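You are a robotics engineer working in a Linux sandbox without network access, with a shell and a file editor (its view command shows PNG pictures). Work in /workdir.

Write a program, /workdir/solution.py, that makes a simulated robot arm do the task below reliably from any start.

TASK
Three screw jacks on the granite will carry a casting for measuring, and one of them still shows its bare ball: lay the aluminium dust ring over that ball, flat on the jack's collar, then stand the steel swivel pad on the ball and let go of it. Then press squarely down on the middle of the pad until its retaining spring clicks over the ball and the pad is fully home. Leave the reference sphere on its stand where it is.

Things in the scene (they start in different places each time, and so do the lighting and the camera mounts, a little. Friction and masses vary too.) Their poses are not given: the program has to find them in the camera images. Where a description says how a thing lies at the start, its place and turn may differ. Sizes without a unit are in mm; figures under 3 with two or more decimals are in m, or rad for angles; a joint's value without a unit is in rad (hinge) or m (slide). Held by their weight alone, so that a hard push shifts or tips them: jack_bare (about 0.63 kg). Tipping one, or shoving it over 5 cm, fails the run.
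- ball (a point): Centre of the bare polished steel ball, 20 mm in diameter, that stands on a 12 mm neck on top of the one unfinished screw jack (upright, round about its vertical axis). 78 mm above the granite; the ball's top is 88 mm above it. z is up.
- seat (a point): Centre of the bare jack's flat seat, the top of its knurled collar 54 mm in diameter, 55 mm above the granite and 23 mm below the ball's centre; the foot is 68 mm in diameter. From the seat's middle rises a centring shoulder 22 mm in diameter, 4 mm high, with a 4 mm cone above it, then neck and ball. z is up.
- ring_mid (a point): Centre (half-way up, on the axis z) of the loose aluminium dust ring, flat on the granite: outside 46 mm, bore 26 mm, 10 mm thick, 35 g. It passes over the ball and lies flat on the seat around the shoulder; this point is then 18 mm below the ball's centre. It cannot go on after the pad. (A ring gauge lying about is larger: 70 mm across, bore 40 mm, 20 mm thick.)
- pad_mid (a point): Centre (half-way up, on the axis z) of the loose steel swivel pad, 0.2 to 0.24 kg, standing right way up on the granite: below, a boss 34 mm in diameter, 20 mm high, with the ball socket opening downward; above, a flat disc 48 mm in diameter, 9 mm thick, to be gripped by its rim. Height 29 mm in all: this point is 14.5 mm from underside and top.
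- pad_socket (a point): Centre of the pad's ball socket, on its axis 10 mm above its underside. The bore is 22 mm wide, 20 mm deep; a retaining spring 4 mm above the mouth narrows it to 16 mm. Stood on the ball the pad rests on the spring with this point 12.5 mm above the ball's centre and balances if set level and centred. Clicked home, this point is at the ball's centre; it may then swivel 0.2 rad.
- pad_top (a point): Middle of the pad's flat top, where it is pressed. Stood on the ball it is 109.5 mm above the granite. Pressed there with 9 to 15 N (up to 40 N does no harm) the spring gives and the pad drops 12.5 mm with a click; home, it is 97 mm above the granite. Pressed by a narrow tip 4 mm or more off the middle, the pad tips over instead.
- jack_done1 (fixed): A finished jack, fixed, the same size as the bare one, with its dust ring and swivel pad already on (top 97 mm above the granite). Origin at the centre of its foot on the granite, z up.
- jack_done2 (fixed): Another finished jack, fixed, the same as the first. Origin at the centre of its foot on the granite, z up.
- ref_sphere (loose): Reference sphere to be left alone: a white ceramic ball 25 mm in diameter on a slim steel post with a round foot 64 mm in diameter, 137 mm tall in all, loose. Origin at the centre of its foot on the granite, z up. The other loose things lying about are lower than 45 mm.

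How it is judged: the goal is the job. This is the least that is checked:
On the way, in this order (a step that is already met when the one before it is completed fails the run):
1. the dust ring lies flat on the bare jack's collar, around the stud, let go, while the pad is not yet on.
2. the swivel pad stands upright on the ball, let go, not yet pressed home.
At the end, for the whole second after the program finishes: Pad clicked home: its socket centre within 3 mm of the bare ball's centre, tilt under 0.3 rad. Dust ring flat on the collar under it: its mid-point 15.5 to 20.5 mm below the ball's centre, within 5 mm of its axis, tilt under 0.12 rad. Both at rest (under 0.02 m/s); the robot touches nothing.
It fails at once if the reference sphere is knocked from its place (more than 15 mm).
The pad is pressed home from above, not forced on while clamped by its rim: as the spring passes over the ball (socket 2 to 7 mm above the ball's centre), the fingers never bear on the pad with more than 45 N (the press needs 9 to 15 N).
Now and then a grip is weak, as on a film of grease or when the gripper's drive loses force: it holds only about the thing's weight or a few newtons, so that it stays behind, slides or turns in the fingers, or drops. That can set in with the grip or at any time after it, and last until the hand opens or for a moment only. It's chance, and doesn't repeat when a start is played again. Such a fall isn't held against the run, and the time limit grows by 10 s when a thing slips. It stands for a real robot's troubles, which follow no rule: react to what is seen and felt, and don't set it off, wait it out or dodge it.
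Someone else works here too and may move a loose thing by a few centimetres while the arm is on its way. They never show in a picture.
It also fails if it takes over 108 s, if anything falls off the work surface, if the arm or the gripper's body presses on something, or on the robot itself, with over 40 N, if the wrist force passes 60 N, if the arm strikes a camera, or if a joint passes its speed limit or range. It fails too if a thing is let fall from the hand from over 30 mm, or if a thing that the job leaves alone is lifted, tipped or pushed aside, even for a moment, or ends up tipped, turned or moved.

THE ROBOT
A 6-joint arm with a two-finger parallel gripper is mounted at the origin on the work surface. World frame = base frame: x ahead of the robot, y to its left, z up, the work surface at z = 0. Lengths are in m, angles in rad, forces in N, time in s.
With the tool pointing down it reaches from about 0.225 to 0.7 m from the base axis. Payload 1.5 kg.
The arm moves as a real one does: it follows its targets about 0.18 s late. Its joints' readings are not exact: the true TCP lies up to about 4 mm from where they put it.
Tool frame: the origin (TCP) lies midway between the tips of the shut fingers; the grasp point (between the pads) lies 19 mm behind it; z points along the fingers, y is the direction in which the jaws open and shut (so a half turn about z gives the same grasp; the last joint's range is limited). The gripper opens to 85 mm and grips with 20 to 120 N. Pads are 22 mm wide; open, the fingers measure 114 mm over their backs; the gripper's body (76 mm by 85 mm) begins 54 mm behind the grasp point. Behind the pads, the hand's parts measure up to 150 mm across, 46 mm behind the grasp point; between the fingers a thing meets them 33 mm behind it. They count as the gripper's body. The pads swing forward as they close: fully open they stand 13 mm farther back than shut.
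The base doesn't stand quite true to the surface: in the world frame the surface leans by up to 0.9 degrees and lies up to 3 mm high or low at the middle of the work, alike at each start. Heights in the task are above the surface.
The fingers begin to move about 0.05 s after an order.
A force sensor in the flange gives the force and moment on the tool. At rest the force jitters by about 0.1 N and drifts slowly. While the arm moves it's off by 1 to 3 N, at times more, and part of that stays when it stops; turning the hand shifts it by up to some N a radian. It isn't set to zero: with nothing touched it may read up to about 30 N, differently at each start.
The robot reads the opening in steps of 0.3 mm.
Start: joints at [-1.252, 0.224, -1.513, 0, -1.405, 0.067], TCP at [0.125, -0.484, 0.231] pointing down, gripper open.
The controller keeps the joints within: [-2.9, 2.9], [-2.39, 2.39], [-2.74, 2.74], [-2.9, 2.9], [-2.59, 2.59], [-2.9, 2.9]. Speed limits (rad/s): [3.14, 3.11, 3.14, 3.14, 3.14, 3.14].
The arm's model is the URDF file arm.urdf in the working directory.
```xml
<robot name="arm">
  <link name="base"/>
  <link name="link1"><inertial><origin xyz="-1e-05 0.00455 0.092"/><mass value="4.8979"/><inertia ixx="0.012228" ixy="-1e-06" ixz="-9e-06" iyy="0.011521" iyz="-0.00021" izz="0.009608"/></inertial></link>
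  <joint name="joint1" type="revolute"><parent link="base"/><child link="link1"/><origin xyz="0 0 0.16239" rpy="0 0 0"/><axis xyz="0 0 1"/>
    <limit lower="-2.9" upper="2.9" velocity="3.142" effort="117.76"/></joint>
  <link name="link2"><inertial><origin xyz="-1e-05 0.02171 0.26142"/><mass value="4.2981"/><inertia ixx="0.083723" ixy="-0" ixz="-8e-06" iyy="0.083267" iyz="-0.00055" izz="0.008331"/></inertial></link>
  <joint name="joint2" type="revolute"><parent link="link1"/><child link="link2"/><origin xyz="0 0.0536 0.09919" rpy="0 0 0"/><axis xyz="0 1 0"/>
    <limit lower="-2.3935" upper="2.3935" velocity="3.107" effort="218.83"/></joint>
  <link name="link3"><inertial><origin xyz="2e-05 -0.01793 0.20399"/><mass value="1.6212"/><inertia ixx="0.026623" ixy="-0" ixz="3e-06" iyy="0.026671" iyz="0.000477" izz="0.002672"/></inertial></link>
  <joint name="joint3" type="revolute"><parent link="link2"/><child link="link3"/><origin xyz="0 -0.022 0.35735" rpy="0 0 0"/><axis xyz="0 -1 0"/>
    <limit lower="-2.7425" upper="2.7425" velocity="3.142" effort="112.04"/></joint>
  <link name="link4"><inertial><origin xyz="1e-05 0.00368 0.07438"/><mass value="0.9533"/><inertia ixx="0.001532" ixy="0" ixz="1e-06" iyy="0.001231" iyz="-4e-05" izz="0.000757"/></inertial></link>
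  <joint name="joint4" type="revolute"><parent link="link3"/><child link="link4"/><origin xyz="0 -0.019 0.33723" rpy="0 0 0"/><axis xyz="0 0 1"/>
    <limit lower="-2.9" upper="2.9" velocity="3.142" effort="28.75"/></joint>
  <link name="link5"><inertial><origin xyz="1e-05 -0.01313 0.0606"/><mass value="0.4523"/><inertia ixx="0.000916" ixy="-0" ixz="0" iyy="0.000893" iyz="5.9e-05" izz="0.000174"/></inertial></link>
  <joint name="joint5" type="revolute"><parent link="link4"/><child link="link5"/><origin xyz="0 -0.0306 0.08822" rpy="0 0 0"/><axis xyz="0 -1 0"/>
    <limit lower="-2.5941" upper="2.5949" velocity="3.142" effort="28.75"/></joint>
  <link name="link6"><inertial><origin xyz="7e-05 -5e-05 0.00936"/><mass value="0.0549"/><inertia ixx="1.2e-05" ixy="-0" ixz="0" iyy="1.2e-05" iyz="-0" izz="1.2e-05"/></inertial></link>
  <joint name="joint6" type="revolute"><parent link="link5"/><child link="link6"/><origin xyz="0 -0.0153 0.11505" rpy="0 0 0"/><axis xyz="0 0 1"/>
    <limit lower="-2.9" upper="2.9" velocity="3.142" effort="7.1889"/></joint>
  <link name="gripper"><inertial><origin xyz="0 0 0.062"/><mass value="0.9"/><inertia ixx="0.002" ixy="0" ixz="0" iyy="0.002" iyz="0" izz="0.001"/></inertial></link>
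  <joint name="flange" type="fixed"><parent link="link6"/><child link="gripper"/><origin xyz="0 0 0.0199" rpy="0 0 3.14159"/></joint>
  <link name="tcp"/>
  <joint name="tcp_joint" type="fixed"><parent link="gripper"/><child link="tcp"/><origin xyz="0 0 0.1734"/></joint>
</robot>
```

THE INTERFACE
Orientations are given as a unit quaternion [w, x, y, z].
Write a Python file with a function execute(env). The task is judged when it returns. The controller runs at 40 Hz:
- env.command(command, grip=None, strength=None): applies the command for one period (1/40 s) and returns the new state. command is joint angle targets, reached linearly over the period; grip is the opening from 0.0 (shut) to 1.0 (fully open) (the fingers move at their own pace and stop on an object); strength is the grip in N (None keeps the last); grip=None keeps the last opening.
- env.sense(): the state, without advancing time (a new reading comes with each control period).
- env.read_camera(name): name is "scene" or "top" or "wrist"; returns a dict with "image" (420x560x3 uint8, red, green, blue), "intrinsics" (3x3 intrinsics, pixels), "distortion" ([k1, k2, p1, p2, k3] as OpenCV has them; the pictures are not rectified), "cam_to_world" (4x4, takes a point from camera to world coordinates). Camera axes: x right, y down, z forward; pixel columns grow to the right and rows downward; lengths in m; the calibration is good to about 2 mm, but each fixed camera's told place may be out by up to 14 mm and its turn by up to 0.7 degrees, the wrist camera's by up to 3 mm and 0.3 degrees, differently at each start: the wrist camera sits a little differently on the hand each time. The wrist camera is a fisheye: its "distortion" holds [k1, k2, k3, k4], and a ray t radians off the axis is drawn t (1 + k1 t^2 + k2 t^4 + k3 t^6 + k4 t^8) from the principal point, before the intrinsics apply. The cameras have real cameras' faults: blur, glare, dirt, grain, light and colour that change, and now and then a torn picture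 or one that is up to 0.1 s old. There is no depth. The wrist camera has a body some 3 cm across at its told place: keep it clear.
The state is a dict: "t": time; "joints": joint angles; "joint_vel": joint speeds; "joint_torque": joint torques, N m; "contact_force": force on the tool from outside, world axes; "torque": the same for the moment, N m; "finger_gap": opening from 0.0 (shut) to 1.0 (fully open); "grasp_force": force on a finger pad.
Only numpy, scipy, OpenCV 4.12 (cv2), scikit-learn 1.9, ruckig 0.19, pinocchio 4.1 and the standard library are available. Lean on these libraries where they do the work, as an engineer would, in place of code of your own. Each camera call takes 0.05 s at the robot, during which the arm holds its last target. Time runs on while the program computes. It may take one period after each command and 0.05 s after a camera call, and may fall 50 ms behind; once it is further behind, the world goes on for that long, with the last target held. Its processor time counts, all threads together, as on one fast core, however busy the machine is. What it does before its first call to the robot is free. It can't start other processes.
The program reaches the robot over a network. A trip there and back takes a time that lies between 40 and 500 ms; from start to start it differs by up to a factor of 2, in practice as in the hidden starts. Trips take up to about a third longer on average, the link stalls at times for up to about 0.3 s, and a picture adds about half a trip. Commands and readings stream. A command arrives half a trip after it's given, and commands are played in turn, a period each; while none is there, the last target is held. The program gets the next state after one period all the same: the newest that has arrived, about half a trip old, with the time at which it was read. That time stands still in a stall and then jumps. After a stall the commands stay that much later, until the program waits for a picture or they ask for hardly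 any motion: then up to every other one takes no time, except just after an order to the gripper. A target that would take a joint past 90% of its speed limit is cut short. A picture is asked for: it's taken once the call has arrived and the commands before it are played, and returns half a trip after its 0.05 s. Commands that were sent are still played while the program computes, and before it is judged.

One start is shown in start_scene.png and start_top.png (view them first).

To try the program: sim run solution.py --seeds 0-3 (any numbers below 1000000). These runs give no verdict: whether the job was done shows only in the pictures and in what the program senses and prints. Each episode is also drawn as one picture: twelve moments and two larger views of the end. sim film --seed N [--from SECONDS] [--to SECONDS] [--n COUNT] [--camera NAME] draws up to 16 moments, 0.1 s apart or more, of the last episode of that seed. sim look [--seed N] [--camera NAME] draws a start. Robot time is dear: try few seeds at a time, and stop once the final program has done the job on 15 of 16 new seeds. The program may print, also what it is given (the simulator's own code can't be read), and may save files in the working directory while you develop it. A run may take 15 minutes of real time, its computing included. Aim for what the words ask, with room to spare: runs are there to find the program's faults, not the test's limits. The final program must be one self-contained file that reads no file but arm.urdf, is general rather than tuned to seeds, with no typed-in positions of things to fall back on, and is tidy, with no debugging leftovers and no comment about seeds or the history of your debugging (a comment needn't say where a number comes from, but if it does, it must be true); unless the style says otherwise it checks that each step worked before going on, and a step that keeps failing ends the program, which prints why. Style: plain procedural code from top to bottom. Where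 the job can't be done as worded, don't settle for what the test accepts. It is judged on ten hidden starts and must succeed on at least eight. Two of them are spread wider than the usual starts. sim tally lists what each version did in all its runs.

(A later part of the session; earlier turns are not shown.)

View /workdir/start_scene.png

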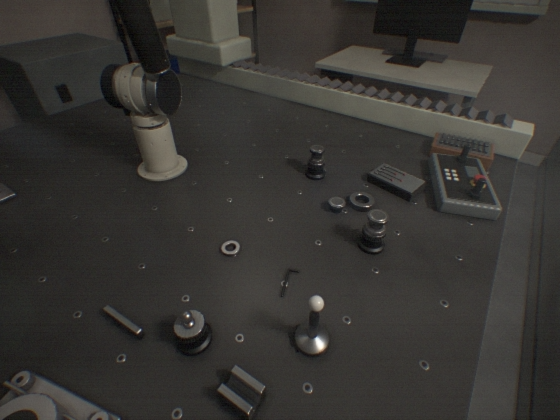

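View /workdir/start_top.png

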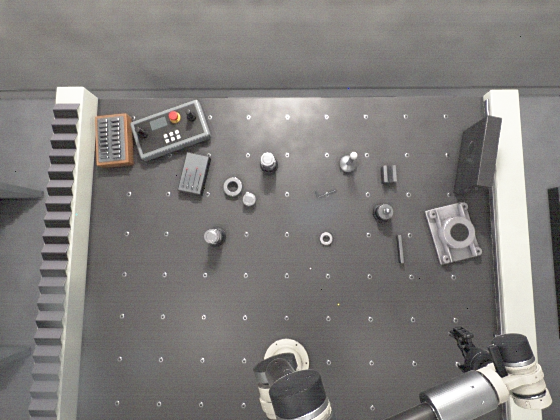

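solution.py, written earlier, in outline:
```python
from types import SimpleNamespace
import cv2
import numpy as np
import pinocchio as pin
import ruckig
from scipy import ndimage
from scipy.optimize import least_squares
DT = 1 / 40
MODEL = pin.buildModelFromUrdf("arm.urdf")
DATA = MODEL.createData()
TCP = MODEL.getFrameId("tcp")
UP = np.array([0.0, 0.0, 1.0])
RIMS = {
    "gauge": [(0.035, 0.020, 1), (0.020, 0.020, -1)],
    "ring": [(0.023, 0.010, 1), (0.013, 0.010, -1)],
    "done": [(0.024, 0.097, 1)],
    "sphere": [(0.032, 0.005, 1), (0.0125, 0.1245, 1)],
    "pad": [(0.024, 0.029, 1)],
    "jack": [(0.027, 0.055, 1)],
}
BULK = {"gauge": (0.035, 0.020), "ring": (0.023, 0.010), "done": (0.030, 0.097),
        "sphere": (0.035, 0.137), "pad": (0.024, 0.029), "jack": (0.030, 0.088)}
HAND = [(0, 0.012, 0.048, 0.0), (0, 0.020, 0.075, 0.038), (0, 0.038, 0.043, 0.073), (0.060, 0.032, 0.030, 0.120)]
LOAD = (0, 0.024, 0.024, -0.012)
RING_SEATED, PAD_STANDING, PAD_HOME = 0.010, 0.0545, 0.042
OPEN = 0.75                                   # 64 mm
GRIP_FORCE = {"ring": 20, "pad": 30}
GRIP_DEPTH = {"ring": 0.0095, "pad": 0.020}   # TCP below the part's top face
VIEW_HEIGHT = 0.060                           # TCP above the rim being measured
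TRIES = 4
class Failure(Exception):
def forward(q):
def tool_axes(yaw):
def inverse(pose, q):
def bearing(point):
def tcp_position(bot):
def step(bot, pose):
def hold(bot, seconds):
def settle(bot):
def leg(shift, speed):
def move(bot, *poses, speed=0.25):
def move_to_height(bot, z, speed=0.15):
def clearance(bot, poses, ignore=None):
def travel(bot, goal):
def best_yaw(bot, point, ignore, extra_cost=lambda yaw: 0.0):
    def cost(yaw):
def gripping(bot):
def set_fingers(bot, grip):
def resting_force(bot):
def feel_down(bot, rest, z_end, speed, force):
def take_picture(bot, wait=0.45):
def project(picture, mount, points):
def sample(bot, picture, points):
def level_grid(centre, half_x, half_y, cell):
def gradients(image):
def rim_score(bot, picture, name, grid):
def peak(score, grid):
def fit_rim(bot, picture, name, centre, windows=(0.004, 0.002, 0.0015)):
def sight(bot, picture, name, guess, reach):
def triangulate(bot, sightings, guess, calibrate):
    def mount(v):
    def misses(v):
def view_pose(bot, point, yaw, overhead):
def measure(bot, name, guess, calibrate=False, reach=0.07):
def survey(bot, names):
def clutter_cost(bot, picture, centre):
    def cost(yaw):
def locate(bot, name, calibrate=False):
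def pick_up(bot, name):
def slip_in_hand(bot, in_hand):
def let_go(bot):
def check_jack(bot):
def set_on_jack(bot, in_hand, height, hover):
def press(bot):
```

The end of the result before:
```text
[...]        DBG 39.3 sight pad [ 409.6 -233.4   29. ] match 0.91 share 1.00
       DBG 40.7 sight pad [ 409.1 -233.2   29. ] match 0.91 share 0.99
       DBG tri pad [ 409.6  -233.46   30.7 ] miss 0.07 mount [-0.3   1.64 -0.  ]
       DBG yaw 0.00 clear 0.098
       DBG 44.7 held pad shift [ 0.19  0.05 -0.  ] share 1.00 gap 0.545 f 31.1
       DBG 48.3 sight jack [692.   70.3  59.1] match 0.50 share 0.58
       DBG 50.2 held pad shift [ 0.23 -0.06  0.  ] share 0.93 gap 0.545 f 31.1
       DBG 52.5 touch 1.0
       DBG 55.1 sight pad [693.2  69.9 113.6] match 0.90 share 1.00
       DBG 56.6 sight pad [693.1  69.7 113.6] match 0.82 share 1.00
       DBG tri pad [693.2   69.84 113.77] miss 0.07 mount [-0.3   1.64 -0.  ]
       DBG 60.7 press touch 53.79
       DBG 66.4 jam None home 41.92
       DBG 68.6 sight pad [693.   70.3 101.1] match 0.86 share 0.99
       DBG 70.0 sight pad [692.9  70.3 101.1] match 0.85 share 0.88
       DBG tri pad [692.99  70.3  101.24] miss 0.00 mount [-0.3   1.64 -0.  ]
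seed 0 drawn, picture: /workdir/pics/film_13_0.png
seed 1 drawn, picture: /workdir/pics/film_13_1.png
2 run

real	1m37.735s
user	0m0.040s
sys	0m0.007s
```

View /workdir/pics/film_13_1.png

```bash
cd /workdir; cat > dev/show.py <<'E'
import pickle,sys,cv2,numpy as np
sys.path.insert(0,'.')
import solution as S
def load(k):
    f=open(f'data/rec/{k}.pkl','rb');L=[]
    while True:
        try:L.append(pickle.load(f))
        except Exception:return L
def trace(k,a,b,n=4):
    for l in [l for l in load(k) if l[0]=='c' and a<l[3]['t']<b][::n]:
        s=l[3];c=S.forward(l[1])[:3,3]*1000;m=S.forward(s['joints'])[:3,3]*1000
        print('%.2f cz %.2f z %.2f'%(s['t'],c[2],m[2]),(m-c)[:2].round(2),s['contact_force'].round(1),s['torque'].round(2),'%.3f %.1f'%(s['finger_gap'],s['grasp_force']))
def pics(k,a,b,box=(135,275,210,350),z=2.1,w=6):
    ims=[]
    for l in load(k):
        if l[0]=='p' and a<l[2]['t']<b:
            im=cv2.resize(l[1]['image'][box[0]:box[1],box[2]:box[3],::-1],None,fx=z,fy=z,interpolation=cv2.INTER_CUBIC)
            cv2.putText(im,'%.1f'%l[2]['t'],(5,20),0,.6,(0,0,255),2);ims.append(im)
    while len(ims)%w:ims.append(ims[0]*0)
    return np.vstack([np.hstack(ims[i:i+w]) for i in range(0,len(ims),w)])
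E
cd /workdir; python -c "
import sys;sys.path.insert(0,'dev')
from show import *
cv2.imwrite('m.png',np.vstack([pics('254bfb',26,99),pics('cbb44c',24,99)]))
trace('cbb44c',50.2,54);print();trace('cbb44c',59.5,67.5);print();trace('254bfb',55.2,59);print();trace('254bfb',65,72.5)"
```

View /workdir/m.png

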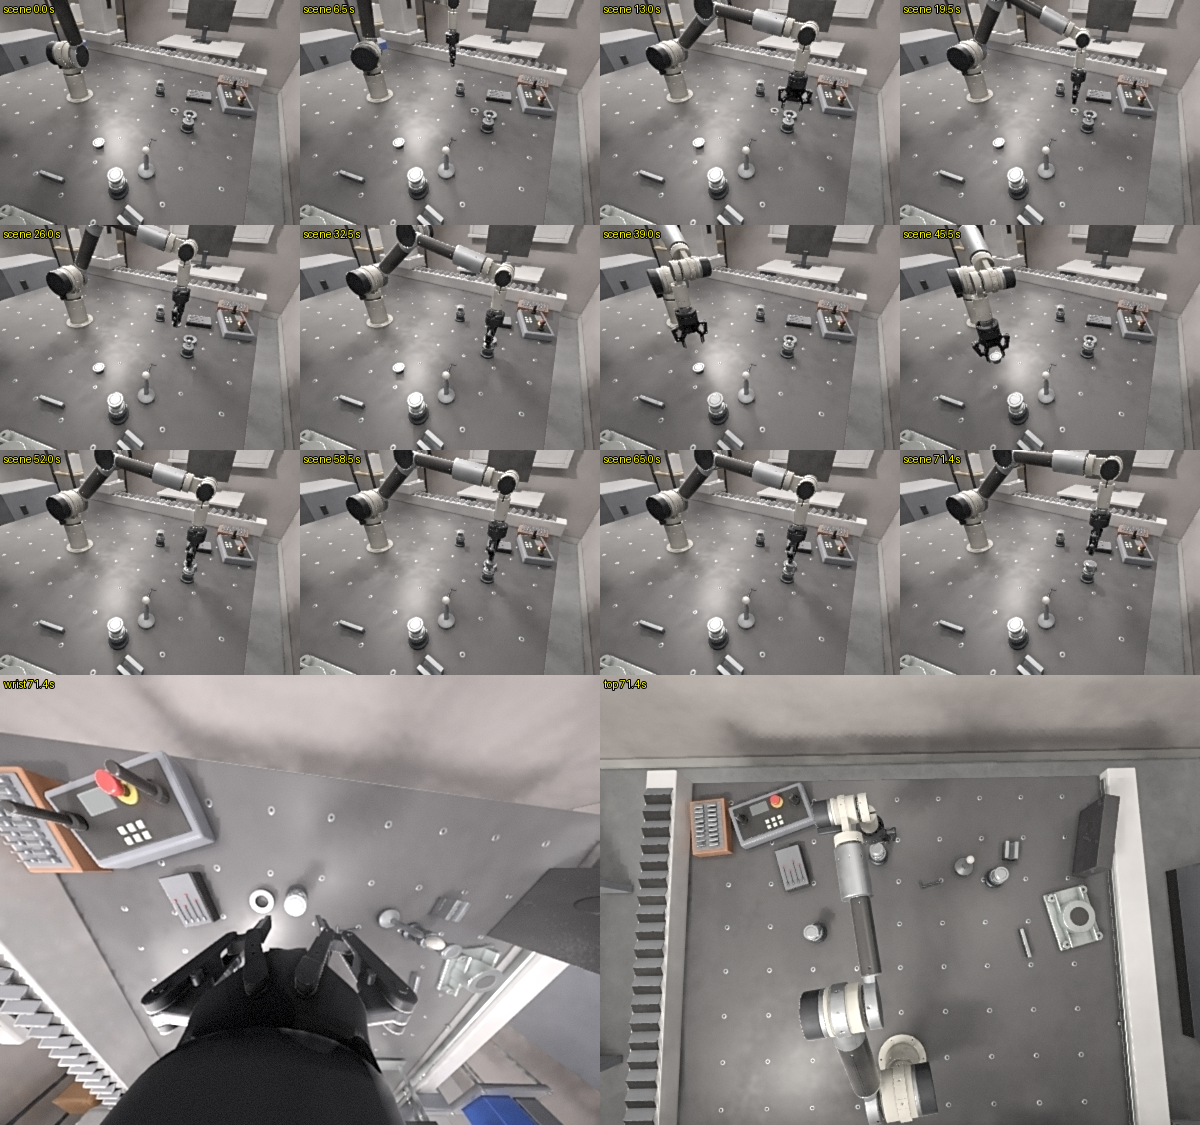

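```text
50.25 cz 105.81 z 106.06 [0.08 0.  ] [ 3.3 -0.4 -5.2] [0.01 0.03 0.  ] 0.545 31.1
50.34 cz 105.42 z 105.99 [ 0.06 -0.  ] [ 2.9 -0.4 -5.5] [0.01 0.03 0.  ] 0.545 31.1
50.43 cz 103.79 z 105.94 [ 0.04 -0.01] [ 3.1  0.1 -5.1] [ 0.02  0.03 -0.01] 0.545 31.1
50.50 cz 101.02 z 105.92 [ 0.03 -0.01] [ 3.2 -0.4 -5. ] [ 0.01  0.03 -0.  ] 0.545 31.1
50.64 cz 98.17 z 105.84 [ 0.05 -0.  ] [ 2.9 -0.2 -5.2] [ 0.01  0.03 -0.01] 0.545 31.1
50.72 cz 96.34 z 105.59 [0.13 0.01] [ 2.8 -0.2 -5.1] [0.02 0.04 0.  ] 0.545 31.1
50.84 cz 95.82 z 103.30 [0.11 0.01] [ 3.1 -0.5 -5.4] [0.02 0.03 0.01] 0.545 31.1
50.94 cz 95.81 z 100.46 [-0.06 -0.02] [ 3.5  0.  -5.2] [0.02 0.03 0.  ] 0.545 31.1
51.03 cz 95.81 z 98.28 [-0.13 -0.03] [ 2.7 -0.2 -5.4] [0.01 0.03 0.01] 0.545 31.1
51.13 cz 95.81 z 96.69 [-0.12 -0.03] [ 3.2 -0.  -5.7] [0.03 0.03 0.01] 0.545 31.1
51.24 cz 95.81 z 95.99 [-0.07 -0.02] [ 3.  -0.5 -6. ] [0.03 0.04 0.01] 0.545 31.1
51.34 cz 95.81 z 95.90 [ 0.01 -0.01] [ 2.9 -0.4 -5.8] [0.03 0.03 0.01] 0.545 31.1
51.44 cz 95.81 z 95.88 [ 0.03 -0.01] [ 2.7 -0.2 -5.6] [ 0.01  0.04 -0.  ] 0.545 31.1
51.55 cz 95.77 z 95.86 [ 0.03 -0.01] [ 3.1 -0.4 -5.9] [0.01 0.04 0.  ] 0.545 31.1
51.63 cz 95.62 z 95.86 [ 0.03 -0.01] [ 3.  -0.3 -5.9] [0.01 0.04 0.  ] 0.545 31.1
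51.75 cz 95.47 z 95.84 [ 0.02 -0.01] [ 3.  -0.4 -5.6] [0.03 0.03 0.01] 0.545 31.1
51.83 cz 95.32 z 95.84 [ 0.01 -0.01] [ 2.8 -0.5 -5.6] [0.03 0.04 0.01] 0.545 31.1
51.94 cz 95.17 z 95.81 [-0.02 -0.01] [ 3.  -0.3 -6. ] [ 0.02  0.04 -0.  ] 0.545 31.1
52.04 cz 95.02 z 95.74 [-0.08 -0.02] [ 3.3 -0.4 -5.9] [0.03 0.06 0.01] 0.545 31.1
52.14 cz 94.87 z 95.67 [-0.14 -0.03] [ 2.5 -0.4 -5.5] [ 0.02  0.08 -0.  ] 0.545 31.1
52.22 cz 94.72 z 95.61 [0.19 0.02] [ 3.  -0.3 -5.9] [0.03 0.04 0.  ] 0.545 31.1
52.34 cz 94.57 z 95.49 [0.11 0.01] [ 3.4 -0.3 -5.5] [ 0.03  0.04 -0.  ] 0.545 31.1
52.44 cz 94.42 z 94.89 [-0.07 -0.04] [ 3.1 -0.2 -4.7] [-0.04  0.02  0.01] 0.545 31.2
52.53 cz 94.35 z 94.82 [-0.08 -0.05] [ 3.2 -0.6 -4.2] [-0.07  0.01  0.01] 0.545 31.2
52.62 cz 94.35 z 94.80 [ 0.13 -0.02] [ 2.2 -0.9 -4.3] [-0.12  0.13  0.01] 0.545 31.2
52.72 cz 94.35 z 94.80 [ 0.14 -0.02] [ 2.5 -0.6 -4.1] [-0.11  0.15  0.01] 0.545 31.2
52.84 cz 94.35 z 94.51 [ 0.09 -0.01] [ 3.1 -0.1 -3.5] [0.   0.03 0.  ] 0.643 0.0
52.94 cz 94.36 z 94.47 [0.19 0.01] [ 2.8 -0.2 -3.7] [0.02 0.04 0.01] 0.748 0.0
53.03 cz 95.81 z 94.46 [0.19 0.01] [ 2.8  0.1 -3.5] [0.02 0.04 0.01] 0.751 0.0
53.14 cz 101.94 z 94.46 [0.18 0.01] [ 2.8 -0.1 -3.5] [0.01 0.04 0.  ] 0.751 0.0
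53.24 cz 113.05 z 94.47 [0.19 0.01] [ 2.8 -0.1 -3.4] [0.01 0.04 0.01] 0.751 0.0
53.34 cz 126.20 z 94.47 [0.19 0.01] [ 2.9 -0.4 -3.2] [0.03 0.04 0.01] 0.751 0.0
53.44 cz 136.94 z 94.46 [0.19 0.01] [ 2.7 -0.1 -3.5] [0.02 0.04 0.  ] 0.751 0.0
53.52 cz 142.62 z 94.77 [-1.71 -0.27] [ 2.8  0.2 -4.7] [0.01 0.06 0.  ] 0.751 0.0
53.62 cz 143.81 z 101.77 [-2.82 -0.43] [ 3.  -0.7 -5.4] [0.01 0.06 0.01] 0.751 0.0
53.74 cz 144.13 z 119.44 [-0.04 -0.17] [ 1.7  0.7 -4. ] [ 0.02  0.03 -0.  ] 0.751 0.0
53.81 cz 147.77 z 128.94 [ 9.54 -0.45] [ 2.9 -0.1 -4.2] [0.02 0.03 0.01] 0.751 0.0
53.93 cz 156.14 z 139.73 [30.08 -1.3 ] [ 3.3 -0.7 -3.5] [ 0.02  0.05 -0.  ] 0.751 0.0

59.52 cz 114.49 z 115.65 [-0.   -0.03] [ 3.3 -0.3 -3.4] [0.01 0.04 0.01] 0.000 0.0
59.62 cz 114.19 z 115.46 [ 0.02 -0.02] [ 3.2 -0.3 -3.3] [ 0.    0.04 -0.  ] 0.000 0.0
59.73 cz 113.89 z 115.25 [ 0.04 -0.02] [ 3.  -0.4 -3.5] [0.01 0.04 0.01] 0.000 0.0
59.83 cz 113.59 z 115.07 [ 0.06 -0.02] [ 3.2 -0.4 -3.8] [0.02 0.05 0.  ] 0.000 0.0
59.92 cz 113.29 z 114.73 [ 0.06 -0.02] [ 3.5 -0.5 -3.5] [0.02 0.04 0.  ] 0.000 0.0
60.02 cz 112.99 z 113.91 [-0.06 -0.04] [ 2.8 -0.2 -3.8] [0.01 0.05 0.01] 0.000 0.0
60.12 cz 112.69 z 113.61 [-0.06 -0.04] [ 2.8 -0.5 -3.9] [0.02 0.04 0.  ] 0.000 0.0
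60.21 cz 112.39 z 113.49 [-0.02 -0.03] [ 2.7 -0.5 -3.8] [ 0.01  0.04 -0.  ] 0.000 0.0
60.32 cz 112.09 z 113.30 [ 0.   -0.02] [ 3.  -0.5 -3.7] [0.01 0.04 0.  ] 0.000 0.0
60.43 cz 111.79 z 113.10 [ 0.03 -0.02] [ 2.7 -0.4 -3.7] [ 0.01  0.05 -0.01] 0.000 0.0
60.52 cz 111.49 z 112.98 [ 0.05 -0.03] [ 2.6 -1.  -2.6] [-0.02  0.08  0.  ] 0.000 0.4
60.60 cz 111.19 z 112.91 [ 0.08 -0.03] [ 2.2 -0.8 -2. ] [-0.06  0.13 -0.  ] 0.000 0.8
60.72 cz 110.89 z 112.82 [ 0.13 -0.04] [ 2.2 -1.3 -0.6] [-0.12  0.18 -0.  ] 0.000 1.4
60.83 cz 110.59 z 112.49 [ 0.19 -0.06] [ 1.8 -1.5  1.9] [-0.21  0.22  0.01] 0.000 2.7
60.92 cz 110.29 z 112.18 [ 0.26 -0.05] [ 2.  -1.1  2.6] [-0.23  0.24  0.01] 0.000 3.3
61.03 cz 109.99 z 112.03 [ 0.33 -0.04] [ 1.9 -1.2  3.3] [-0.22  0.26  0.01] 0.000 3.4
61.12 cz 109.69 z 111.90 [ 0.37 -0.04] [ 1.7 -1.7  4.5] [-0.25  0.27  0.01] 0.000 3.9
61.21 cz 109.39 z 111.75 [ 0.41 -0.03] [ 2.1 -1.4  4.2] [-0.23  0.25  0.  ] 0.000 3.8
61.33 cz 109.09 z 111.53 [ 0.47 -0.02] [ 1.8 -1.7  4.8] [-0.23  0.31  0.01] 0.000 4.2
61.42 cz 108.79 z 111.30 [ 0.5  -0.02] [ 1.5 -1.3  5.1] [-0.23  0.27  0.  ] 0.000 4.3
61.50 cz 108.49 z 111.15 [ 0.54 -0.01] [ 1.5 -1.9  6.1] [-0.26  0.32 -0.01] 0.000 4.7
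61.63 cz 108.19 z 110.79 [ 0.56 -0.01] [ 1.7 -1.6  5.9] [-0.23  0.3   0.01] 0.000 4.6
61.73 cz 107.89 z 110.58 [ 0.58 -0.01] [ 1.7 -1.9  6.1] [-0.26  0.32  0.  ] 0.000 4.6
61.82 cz 107.59 z 110.33 [ 0.6  -0.01] [ 1.9 -1.7  6. ] [-0.26  0.32  0.01] 0.000 4.7
61.92 cz 107.29 z 110.06 [0.61 0.01] [ 1.6 -0.9  6.1] [-0.24  0.33 -0.  ] 0.000 4.5
62.02 cz 106.99 z 109.80 [ 0.61 -0.01] [ 1.8 -1.8  6.5] [-0.25  0.32 -0.  ] 0.000 4.9
62.12 cz 106.69 z 109.45 [0.6 0. ] [ 2.4 -1.7  5.4] [-0.23  0.3   0.01] 0.000 4.2
62.19 cz 106.39 z 109.19 [ 0.6 -0. ] [ 2.2 -1.3  5.6] [-0.2  0.3 -0. ] 0.000 4.3
62.30 cz 106.09 z 108.72 [ 0.55 -0.  ] [ 2.4 -1.4  5.2] [-0.25  0.25  0.01] 0.000 4.1
62.42 cz 105.79 z 108.24 [ 0.5  -0.02] [ 2.4 -1.3  4.7] [-0.21  0.25  0.01] 0.000 3.9
62.53 cz 105.49 z 107.79 [ 0.47 -0.01] [ 2.3 -1.5  3.8] [-0.24  0.25  0.  ] 0.000 3.4
62.62 cz 105.19 z 107.36 [ 0.4  -0.02] [ 2.7 -1.1  2.4] [-0.19  0.21  0.01] 0.000 3.1
62.73 cz 104.89 z 106.73 [ 0.33 -0.03] [ 2.7 -1.6  1.5] [-0.17  0.19  0.01] 0.000 2.6
62.83 cz 104.59 z 106.24 [ 0.27 -0.02] [ 2.8 -1.2  1.1] [-0.15  0.17 -0.  ] 0.000 2.5
62.92 cz 104.29 z 105.65 [ 0.15 -0.04] [ 2.9 -0.8  0.3] [-0.11  0.17  0.  ] 0.000 1.8
63.03 cz 103.99 z 104.87 [-0.03 -0.05] [ 2.9 -0.9 -1.6] [-0.05  0.1   0.  ] 0.000 1.0
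63.12 cz 103.85 z 104.37 [-0.13 -0.05] [ 3.2 -0.6 -2.4] [-0.    0.08  0.  ] 0.000 0.5
63.22 cz 103.85 z 104.06 [-0.16 -0.05] [ 3.3 -0.2 -3.2] [0.01 0.04 0.01] 0.000 0.3
63.32 cz 103.85 z 103.89 [-0.12 -0.04] [ 3.6 -0.6 -3.4] [0.01 0.06 0.01] 0.000 0.2
63.41 cz 103.85 z 103.77 [-0.08 -0.04] [ 3.4 -0.3 -3.6] [ 0.01  0.05 -0.  ] 0.000 0.0
63.51 cz 103.85 z 103.70 [-0.08 -0.03] [ 3.3 -0.4 -3.8] [ 0.01  0.04 -0.  ] 0.000 0.0
63.62 cz 103.85 z 103.70 [-0.06 -0.03] [ 3.2 -0.2 -3.6] [0.02 0.04 0.01] 0.000 0.0
63.73 cz 103.78 z 103.70 [-0.06 -0.03] [ 3.3 -0.6 -3.6] [0.01 0.05 0.  ] 0.000 0.0
63.83 cz 103.63 z 103.70 [-0.06 -0.03] [ 3.5 -0.2 -3.5] [0.02 0.03 0.  ] 0.000 0.0
63.89 cz 103.48 z 103.70 [-0.06 -0.04] [ 3.4 -0.3 -3.8] [0.01 0.04 0.01] 0.000 0.0
64.03 cz 103.33 z 103.70 [-0.06 -0.04] [ 3.7 -0.3 -3.6] [0.02 0.04 0.  ] 0.000 0.0
64.12 cz 103.18 z 103.70 [-0.06 -0.03] [ 3.3 -0.3 -3.3] [0.02 0.05 0.  ] 0.000 0.0
64.21 cz 103.03 z 103.70 [-0.06 -0.04] [ 3.3 -0.6 -3.7] [0.01 0.05 0.01] 0.000 0.0
64.33 cz 102.88 z 103.70 [ 0.13 -0.01] [ 3.2 -0.6 -3.5] [ 0.02  0.04 -0.  ] 0.000 0.0
64.42 cz 102.73 z 103.70 [0.34 0.03] [ 3.2 -0.6 -3. ] [0.02 0.02 0.  ] 0.000 0.0
64.53 cz 102.58 z 103.48 [ 0.14 -0.01] [ 3.3 -0.6 -3.2] [ 0.02  0.03 -0.  ] 0.000 0.0
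64.62 cz 102.43 z 103.16 [-0.14 -0.05] [ 3.3 -0.2 -3.1] [0.02 0.03 0.  ] 0.000 0.0
64.72 cz 102.28 z 103.14 [-0.16 -0.05] [ 3.1 -0.4 -2.9] [0.02 0.04 0.  ] 0.000 0.0
64.82 cz 102.13 z 102.61 [ 0.11 -0.01] [ 3.  -0.3 -3. ] [0.01 0.03 0.  ] 0.000 0.0
64.92 cz 101.98 z 102.35 [ 0.06 -0.01] [ 3.1 -0.4 -3.4] [0.02 0.04 0.01] 0.000 0.0
65.00 cz 101.83 z 102.35 [ 0.06 -0.02] [ 3.2 -0.1 -3.2] [0.02 0.04 0.01] 0.000 0.0
65.09 cz 101.68 z 102.35 [ 0.06 -0.02] [ 3.2 -0.4 -2.9] [0.01 0.03 0.  ] 0.000 0.0
65.22 cz 101.53 z 101.86 [-0.08 -0.04] [ 3.5 -0.2 -3.3] [0.01 0.03 0.  ] 0.000 0.0
65.30 cz 101.38 z 101.80 [-0.05 -0.04] [ 3.2 -0.2 -3.1] [ 0.01  0.04 -0.  ] 0.000 0.0
65.42 cz 101.23 z 101.80 [-0.05 -0.04] [ 3.4 -0.3 -3.6] [0.03 0.04 0.01] 0.000 0.0
65.52 cz 101.08 z 101.80 [-0.05 -0.03] [ 3.4 -0.1 -3.3] [0.01 0.04 0.01] 0.000 0.0
65.62 cz 100.93 z 101.80 [ 0.03 -0.02] [ 3.6 -0.1 -2.9] [0.02 0.04 0.01] 0.000 0.0
65.71 cz 100.78 z 101.80 [0.34 0.02] [ 3.2 -0.1 -3. ] [0.02 0.04 0.02] 0.000 0.0
65.83 cz 100.63 z 101.64 [0.19 0.  ] [ 3.  -0.2 -3.4] [0.02 0.02 0.  ] 0.000 0.1
65.90 cz 100.48 z 101.44 [ 0.01 -0.03] [ 3.8 -0.5 -2.6] [ 0.02 -0.06  0.01] 0.000 0.5
66.03 cz 100.33 z 101.08 [-0.07 -0.1 ] [ 3.2 -1.8  0.2] [-0.23  0.04 -0.  ] 0.000 1.9
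66.09 cz 100.18 z 101.05 [-0.07 -0.11] [ 3.3 -1.9  0.6] [-0.24  0.05  0.01] 0.000 2.0
66.23 cz 100.03 z 101.05 [ 0.11 -0.08] [ 2.1 -2.1  1. ] [-0.31  0.25  0.  ] 0.000 2.1
66.31 cz 99.88 z 101.05 [ 0.16 -0.08] [ 2.2 -2.1  1.3] [-0.32  0.3   0.  ] 0.000 2.2
66.42 cz 99.77 z 100.90 [ 0.13 -0.13] [ 2.  -2.8  3.7] [-0.49  0.3   0.  ] 0.000 3.3
66.53 cz 101.23 z 100.85 [ 0.13 -0.14] [ 1.8 -3.4  3.7] [-0.54  0.33  0.  ] 0.000 3.5
66.62 cz 107.35 z 100.85 [ 0.16 -0.14] [ 1.6 -3.   4. ] [-0.55  0.36  0.01] 0.000 3.5
66.72 cz 118.20 z 100.85 [ 0.19 -0.13] [ 1.1 -3.1  3.8] [-0.57  0.41  0.  ] 0.000 3.6
66.82 cz 130.32 z 100.85 [ 0.2  -0.13] [ 1.1 -3.   4.1] [-0.57  0.42 -0.  ] 0.000 3.6
66.92 cz 139.32 z 100.85 [ 0.2  -0.13] [ 1.1 -3.3  4.1] [-0.58  0.41  0.  ] 0.000 3.6
67.03 cz 143.17 z 101.46 [-1.13 -0.15] [ 3.   0.1 -4.3] [0.05 0.02 0.01] 0.000 0.0
67.12 cz 143.56 z 108.65 [-2.86 -0.46] [ 3.  -0.1 -4.5] [ 0.    0.06 -0.  ] 0.000 0.0
67.22 cz 144.04 z 122.04 [ 0.71 -0.28] [ 4.1 -0.6 -3.5] [ 0.03  0.04 -0.  ] 0.000 0.0
67.31 cz 147.09 z 133.86 [14.47 -0.67] [ 2.4 -0.6 -3.4] [ 0.02  0.04 -0.  ] 0.000 0.0
67.42 cz 152.61 z 140.61 [37.25 -1.65] [ 2.8 -0.7 -3.3] [0.02 0.05 0.01] 0.000 0.0

55.27 cz 106.41 z 106.64 [0.03 0.18] [ -6.3  -2.4 -16.7] [-0.19  0.17  0.06] 0.545 31.1
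55.37 cz 106.02 z 106.57 [-0.01  0.14] [ -6.1  -2.2 -16.5] [-0.2   0.16  0.07] 0.545 31.1
55.48 cz 104.39 z 106.53 [-0.03  0.12] [ -6.2  -2.  -16.6] [-0.19  0.16  0.07] 0.545 31.1
55.55 cz 101.62 z 106.50 [-0.04  0.11] [ -6.1  -2.3 -16.5] [-0.2   0.16  0.05] 0.545 31.1
55.66 cz 98.77 z 106.49 [-0.05  0.1 ] [ -5.9  -2.4 -16.9] [-0.2   0.16  0.07] 0.545 31.1
55.77 cz 96.94 z 106.45 [-0.03  0.12] [ -6.4  -2.2 -16.7] [-0.19  0.16  0.06] 0.545 31.1
55.87 cz 96.42 z 105.88 [0.01 0.16] [ -6.3  -1.8 -16.4] [-0.19  0.15  0.07] 0.545 31.1
55.94 cz 96.41 z 104.62 [-0.01  0.13] [ -6.3  -2.6 -16.9] [-0.2   0.16  0.06] 0.545 31.1
56.02 cz 96.41 z 102.84 [-0.06  0.09] [ -6.1  -2.8 -16.3] [-0.2   0.15  0.07] 0.545 31.1
56.15 cz 96.41 z 99.27 [-0.16 -0.  ] [ -6.6  -3.3 -16.6] [-0.22  0.16  0.07] 0.545 31.1
56.23 cz 96.41 z 97.57 [-0.2  -0.05] [ -6.2  -3.  -17.4] [-0.2   0.16  0.07] 0.545 31.1
56.35 cz 96.41 z 96.72 [ 0.05 -0.19] [ -5.9  -2.9 -15.7] [-0.33  0.14  0.06] 0.545 31.2
56.46 cz 96.41 z 96.64 [ 0.12 -0.14] [ -6.2  -3.3 -15.2] [-0.39  0.15  0.07] 0.545 31.2
56.57 cz 96.41 z 96.60 [ 0.14 -0.12] [ -6.1  -3.7 -15. ] [-0.4   0.15  0.06] 0.545 31.2
56.67 cz 96.37 z 96.58 [ 0.15 -0.11] [ -6.2  -3.6 -14.9] [-0.4   0.15  0.06] 0.545 31.3
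56.75 cz 96.22 z 96.57 [ 0.15 -0.11] [ -6.2  -3.6 -14.8] [-0.41  0.15  0.06] 0.545 31.2
56.88 cz 96.07 z 96.55 [ 0.15 -0.11] [ -6.3  -3.6 -14.7] [-0.41  0.15  0.06] 0.545 31.2
56.93 cz 95.92 z 96.55 [ 0.16 -0.1 ] [ -6.3  -3.6 -15.1] [-0.41  0.14  0.05] 0.545 31.3
57.04 cz 95.77 z 96.55 [ 0.16 -0.1 ] [ -6.4  -3.6 -14.9] [-0.42  0.15  0.07] 0.545 31.3
57.17 cz 95.62 z 96.52 [ 0.17 -0.09] [ -6.   -3.8 -14.9] [-0.42  0.15  0.07] 0.545 31.3
57.27 cz 95.47 z 96.41 [ 0.19 -0.08] [ -6.1  -3.9 -14.1] [-0.43  0.13  0.06] 0.545 31.3
57.37 cz 95.32 z 96.05 [ 0.22 -0.07] [ -6.   -4.3 -13.4] [-0.48  0.07  0.07] 0.545 31.4
57.46 cz 95.32 z 95.96 [ 0.25 -0.04] [ -5.8  -4.1 -13.1] [-0.5   0.07  0.06] 0.545 31.4
57.52 cz 95.32 z 95.95 [ 0.27 -0.02] [ -5.4  -3.9 -13. ] [-0.51  0.09  0.07] 0.545 31.4
57.63 cz 95.32 z 95.95 [0.32 0.02] [ -6.1  -4.1 -13.1] [-0.55  0.12  0.07] 0.545 31.4
57.77 cz 95.32 z 95.55 [ 0.15 -0.09] [ -6.2  -2.5 -14.8] [-0.18  0.19  0.06] 0.575 0.0
57.86 cz 95.32 z 95.15 [ 0.1  -0.14] [ -5.9  -2.8 -14.3] [-0.22  0.16  0.07] 0.728 0.0
57.96 cz 95.64 z 95.05 [ 0.07 -0.16] [ -6.3  -2.5 -14.6] [-0.21  0.13  0.07] 0.751 0.0
58.06 cz 99.19 z 95.05 [ 0.07 -0.15] [ -6.   -2.4 -14.5] [-0.2   0.15  0.06] 0.751 0.0
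58.17 cz 107.93 z 95.05 [ 0.07 -0.16] [ -6.2  -2.4 -14.5] [-0.2   0.15  0.05] 0.751 0.0
58.25 cz 120.58 z 95.06 [ 0.07 -0.15] [ -6.   -2.1 -14.8] [-0.2   0.14  0.06] 0.751 0.0
58.38 cz 132.98 z 95.06 [ 0.07 -0.15] [ -6.1  -2.4 -14.5] [-0.2   0.15  0.05] 0.751 0.0
58.48 cz 141.17 z 95.06 [ 0.08 -0.15] [ -6.1  -2.7 -14.5] [-0.2   0.15  0.06] 0.751 0.0
58.57 cz 144.21 z 95.63 [-1.47 -1.6 ] [ -6.2  -2.8 -15.1] [-0.19  0.15  0.07] 0.751 0.0
58.67 cz 144.42 z 103.92 [-2.35 -2.43] [ -6.2  -2.4 -15.6] [-0.22  0.15  0.06] 0.751 0.0
58.77 cz 145.91 z 119.84 [2.39 1.17] [ -6.5  -3.2 -14.1] [-0.21  0.14  0.06] 0.751 0.0
58.87 cz 152.13 z 131.76 [15.73 10.13] [ -5.6  -2.3 -14.7] [-0.21  0.16  0.06] 0.751 0.0
58.97 cz 161.72 z 139.89 [35.21 22.95] [ -6.7  -2.8 -14.4] [-0.22  0.15  0.06] 0.751 0.0

65.05 cz 114.56 z 116.10 [ 0.09 -0.13] [ -6.5  -2.6 -14.6] [-0.21  0.16  0.07] 0.000 0.0
65.14 cz 114.26 z 115.83 [ 0.09 -0.13] [ -6.1  -2.7 -14.5] [-0.21  0.16  0.06] 0.000 0.0
65.23 cz 113.96 z 115.56 [ 0.09 -0.13] [ -6.4  -2.7 -14.7] [-0.21  0.16  0.07] 0.000 0.0
65.33 cz 113.66 z 115.26 [ 0.09 -0.13] [ -6.3  -2.6 -14.4] [-0.2   0.15  0.07] 0.000 0.0
65.41 cz 113.36 z 115.04 [ 0.09 -0.13] [ -6.3  -2.6 -14.4] [-0.21  0.17  0.05] 0.000 0.0
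65.52 cz 113.06 z 114.72 [ 0.09 -0.13] [ -6.   -2.6 -13.5] [-0.23  0.17  0.06] 0.000 0.3
65.57 cz 112.76 z 114.64 [ 0.11 -0.15] [ -6.6  -2.7 -12.7] [-0.25  0.2   0.06] 0.000 0.7
65.74 cz 112.46 z 114.44 [ 0.33 -0.21] [ -6.7  -3.4 -10.6] [-0.34  0.29  0.06] 0.000 1.9
65.84 cz 112.16 z 114.21 [ 0.39 -0.17] [-6.7 -3.5 -9.4] [-0.37  0.32  0.07] 0.000 2.5
65.94 cz 111.86 z 113.96 [ 0.4  -0.15] [-6.9 -3.5 -8.7] [-0.37  0.32  0.06] 0.000 2.9
66.03 cz 111.56 z 113.87 [ 0.42 -0.13] [-6.7 -3.4 -8.5] [-0.38  0.33  0.06] 0.000 3.0
66.12 cz 111.26 z 113.75 [ 0.45 -0.11] [-6.8 -3.6 -8.2] [-0.4   0.35  0.07] 0.000 3.3
66.23 cz 110.96 z 113.54 [ 0.49 -0.06] [-6.8 -3.7 -7.1] [-0.4   0.36  0.06] 0.000 3.6
66.31 cz 110.66 z 113.39 [ 0.52 -0.04] [-7.  -3.9 -7.3] [-0.41  0.33  0.05] 0.000 3.6
66.45 cz 110.36 z 113.08 [ 0.57 -0.  ] [-7.  -3.5 -6.5] [-0.4   0.35  0.06] 0.000 3.9
66.53 cz 110.06 z 112.89 [0.58 0.02] [-7.  -3.7 -6.5] [-0.41  0.38  0.06] 0.000 4.0
66.65 cz 109.76 z 112.60 [0.61 0.04] [-7.3 -3.6 -5.6] [-0.43  0.37  0.07] 0.000 4.4
66.73 cz 109.46 z 112.38 [0.63 0.06] [-7.  -3.9 -5.6] [-0.43  0.42  0.06] 0.000 4.4
66.80 cz 109.16 z 112.19 [0.64 0.06] [-7.4 -3.5 -6.2] [-0.42  0.41  0.06] 0.000 4.3
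66.94 cz 108.86 z 111.81 [0.64 0.08] [-7.4 -3.3 -5. ] [-0.42  0.42  0.06] 0.000 4.7
67.05 cz 108.56 z 111.47 [0.65 0.08] [-6.8 -3.4 -5.9] [-0.42  0.39  0.07] 0.000 4.2
67.13 cz 108.26 z 111.25 [0.65 0.07] [-7.  -3.5 -5.1] [-0.44  0.41  0.06] 0.000 4.6
67.22 cz 107.96 z 110.93 [0.65 0.06] [-6.9 -3.9 -4.7] [-0.44  0.38  0.07] 0.000 4.6
67.33 cz 107.66 z 110.61 [0.64 0.07] [-7.4 -3.3 -5. ] [-0.43  0.4   0.06] 0.000 4.5
67.44 cz 107.36 z 110.19 [0.61 0.04] [-6.8 -3.1 -6. ] [-0.37  0.38  0.06] 0.000 4.1
67.53 cz 107.06 z 109.85 [0.58 0.02] [-6.9 -3.3 -6.7] [-0.41  0.36  0.06] 0.000 4.0
67.64 cz 106.76 z 109.41 [ 0.53 -0.04] [-7.2 -3.6 -7. ] [-0.41  0.35  0.06] 0.000 3.7
67.72 cz 106.46 z 109.10 [ 0.52 -0.04] [-7.  -3.7 -7.5] [-0.38  0.35  0.05] 0.000 3.5
67.83 cz 106.16 z 108.72 [ 0.48 -0.07] [-7.  -3.2 -8.4] [-0.35  0.36  0.06] 0.000 2.9
67.94 cz 105.86 z 108.24 [ 0.42 -0.13] [-7.1 -3.5 -8.8] [-0.33  0.32  0.05] 0.000 2.6
68.02 cz 105.56 z 107.90 [ 0.38 -0.16] [-7.2 -3.  -9.9] [-0.32  0.34  0.05] 0.000 2.1
68.15 cz 105.39 z 107.25 [ 0.3  -0.24] [ -6.7  -3.3 -10.3] [-0.29  0.28  0.06] 0.000 2.0
68.22 cz 105.39 z 106.92 [ 0.26 -0.29] [ -6.8  -3.4 -11.4] [-0.33  0.24  0.07] 0.000 1.5
68.33 cz 105.39 z 106.41 [ 0.18 -0.35] [ -6.7  -3.4 -12. ] [-0.32  0.24  0.06] 0.000 1.4
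68.44 cz 105.39 z 106.04 [ 0.18 -0.35] [ -6.6  -3.5 -13.1] [-0.26  0.23  0.05] 0.000 0.7
68.54 cz 105.39 z 105.75 [ 0.19 -0.33] [ -6.3  -2.9 -13.1] [-0.26  0.21  0.07] 0.000 0.7
68.65 cz 105.39 z 105.45 [ 0.19 -0.33] [ -6.4  -3.2 -13.8] [-0.25  0.21  0.06] 0.000 0.3
68.75 cz 105.35 z 105.29 [ 0.2  -0.32] [ -6.4  -2.9 -14. ] [-0.22  0.16  0.07] 0.000 0.3
68.85 cz 105.20 z 105.29 [ 0.2  -0.32] [ -6.1  -2.7 -14. ] [-0.22  0.17  0.07] 0.000 0.2
68.93 cz 105.05 z 105.29 [ 0.2  -0.32] [ -6.1  -3.  -14.1] [-0.23  0.17  0.08] 0.000 0.2
69.03 cz 104.90 z 105.29 [ 0.2  -0.32] [ -6.1  -3.1 -13.7] [-0.23  0.17  0.07] 0.000 0.2
69.14 cz 104.75 z 105.29 [ 0.2  -0.32] [ -6.3  -2.9 -14. ] [-0.21  0.16  0.06] 0.000 0.2
69.23 cz 104.60 z 105.28 [ 0.2  -0.32] [ -6.6  -2.9 -14.1] [-0.22  0.17  0.06] 0.000 0.2
69.33 cz 104.45 z 105.28 [ 0.2  -0.32] [ -6.3  -3.  -14.1] [-0.22  0.16  0.06] 0.000 0.2
69.44 cz 104.30 z 105.28 [0.23 0.09] [ -5.9  -2.7 -14.7] [-0.2   0.15  0.06] 0.000 0.0
69.55 cz 104.15 z 105.28 [0.21 0.3 ] [ -6.1  -2.7 -14.8] [-0.22  0.15  0.07] 0.000 0.0
69.65 cz 104.00 z 105.13 [0.21 0.3 ] [ -6.   -2.8 -14.7] [-0.22  0.15  0.06] 0.000 0.0
69.74 cz 103.85 z 104.42 [-0.11  0.01] [ -5.6  -3.2 -14.8] [-0.21  0.14  0.06] 0.000 0.0
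69.82 cz 103.70 z 104.11 [-0.24 -0.12] [ -5.9  -2.3 -14.9] [-0.19  0.16  0.07] 0.000 0.0
69.93 cz 103.55 z 104.08 [-0.16 -0.04] [ -6.   -2.2 -14.5] [-0.2   0.16  0.06] 0.000 0.0
70.03 cz 103.40 z 104.05 [-0.1   0.02] [ -5.8  -2.5 -14.6] [-0.19  0.15  0.06] 0.000 0.0
70.13 cz 103.25 z 103.98 [-0.04  0.07] [ -5.9  -2.  -14.8] [-0.19  0.15  0.06] 0.000 0.0
70.21 cz 103.10 z 103.92 [0.   0.11] [ -5.9  -2.4 -14.7] [-0.2   0.15  0.07] 0.000 0.0
70.34 cz 102.95 z 103.82 [0.07 0.17] [ -6.4  -2.6 -14.4] [-0.2   0.16  0.06] 0.000 0.0
70.45 cz 102.80 z 103.71 [0.13 0.23] [ -6.   -2.4 -14.3] [-0.2   0.15  0.05] 0.000 0.0
70.50 cz 102.65 z 103.64 [0.13 0.23] [ -6.2  -2.2 -14. ] [-0.19  0.15  0.06] 0.000 0.0
70.65 cz 102.50 z 103.05 [-0.21 -0.09] [ -6.3  -2.6 -14.2] [-0.2   0.15  0.07] 0.000 0.0
70.75 cz 102.35 z 102.97 [-0.15 -0.03] [ -6.   -2.8 -14.3] [-0.19  0.16  0.06] 0.000 0.0
70.85 cz 102.20 z 102.88 [-0.09  0.02] [ -6.2  -2.8 -14.6] [-0.22  0.16  0.07] 0.000 0.0
70.92 cz 102.05 z 102.80 [-0.05  0.06] [ -5.8  -2.7 -14.1] [-0.22  0.16  0.07] 0.000 0.0
71.04 cz 101.90 z 102.71 [-0.01  0.1 ] [ -6.4  -3.  -14.3] [-0.23  0.18  0.07] 0.000 0.1
71.11 cz 101.75 z 102.67 [0.   0.11] [ -6.5  -2.9 -13.6] [-0.26  0.2   0.06] 0.000 0.3
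71.24 cz 101.60 z 102.58 [0.03 0.13] [ -6.6  -3.2 -13. ] [-0.34  0.25  0.06] 0.000 0.8
71.33 cz 101.45 z 102.54 [0.05 0.14] [ -7.1  -3.6 -11.8] [-0.41  0.33  0.06] 0.000 1.1
71.42 cz 101.30 z 102.29 [-0.1  -0.01] [-6.8 -4.  -9.6] [-0.48  0.35  0.06] 0.000 2.3
71.54 cz 101.32 z 102.21 [-0.12 -0.03] [-7.5 -4.3 -8.7] [-0.55  0.43  0.06] 0.000 2.7
71.62 cz 103.73 z 102.19 [-0.13 -0.03] [-7.2 -4.4 -8.4] [-0.56  0.46  0.06] 0.000 2.8
71.74 cz 111.17 z 102.15 [-0.14 -0.05] [-7.9 -4.8 -8.1] [-0.6   0.5   0.05] 0.000 3.1
71.83 cz 122.69 z 102.13 [-0.15 -0.06] [-8.  -4.9 -7.8] [-0.63  0.52  0.07] 0.000 3.2
71.91 cz 134.26 z 102.09 [-0.16 -0.07] [-7.9 -5.1 -7.3] [-0.65  0.56  0.06] 0.000 3.4
72.04 cz 141.79 z 102.09 [-0.16 -0.07] [-7.9 -4.9 -7.2] [-0.65  0.55  0.06] 0.000 3.4
72.12 cz 144.28 z 102.09 [-0.19 -0.09] [-7.4 -4.5 -8.1] [-0.57  0.45  0.07] 0.000 3.2
72.23 cz 144.39 z 104.36 [-2.54 -2.28] [ -6.6  -2.2 -15.9] [-0.22  0.18  0.06] 0.000 0.0
72.35 cz 145.31 z 119.02 [1.5  0.61] [ -5.7  -4.4 -15.7] [-0.21  0.14  0.06] 0.000 0.0
72.42 cz 149.14 z 128.50 [15.77 10.28] [ -6.1  -3.6 -15.8] [-0.21  0.16  0.07] 0.000 0.0
```

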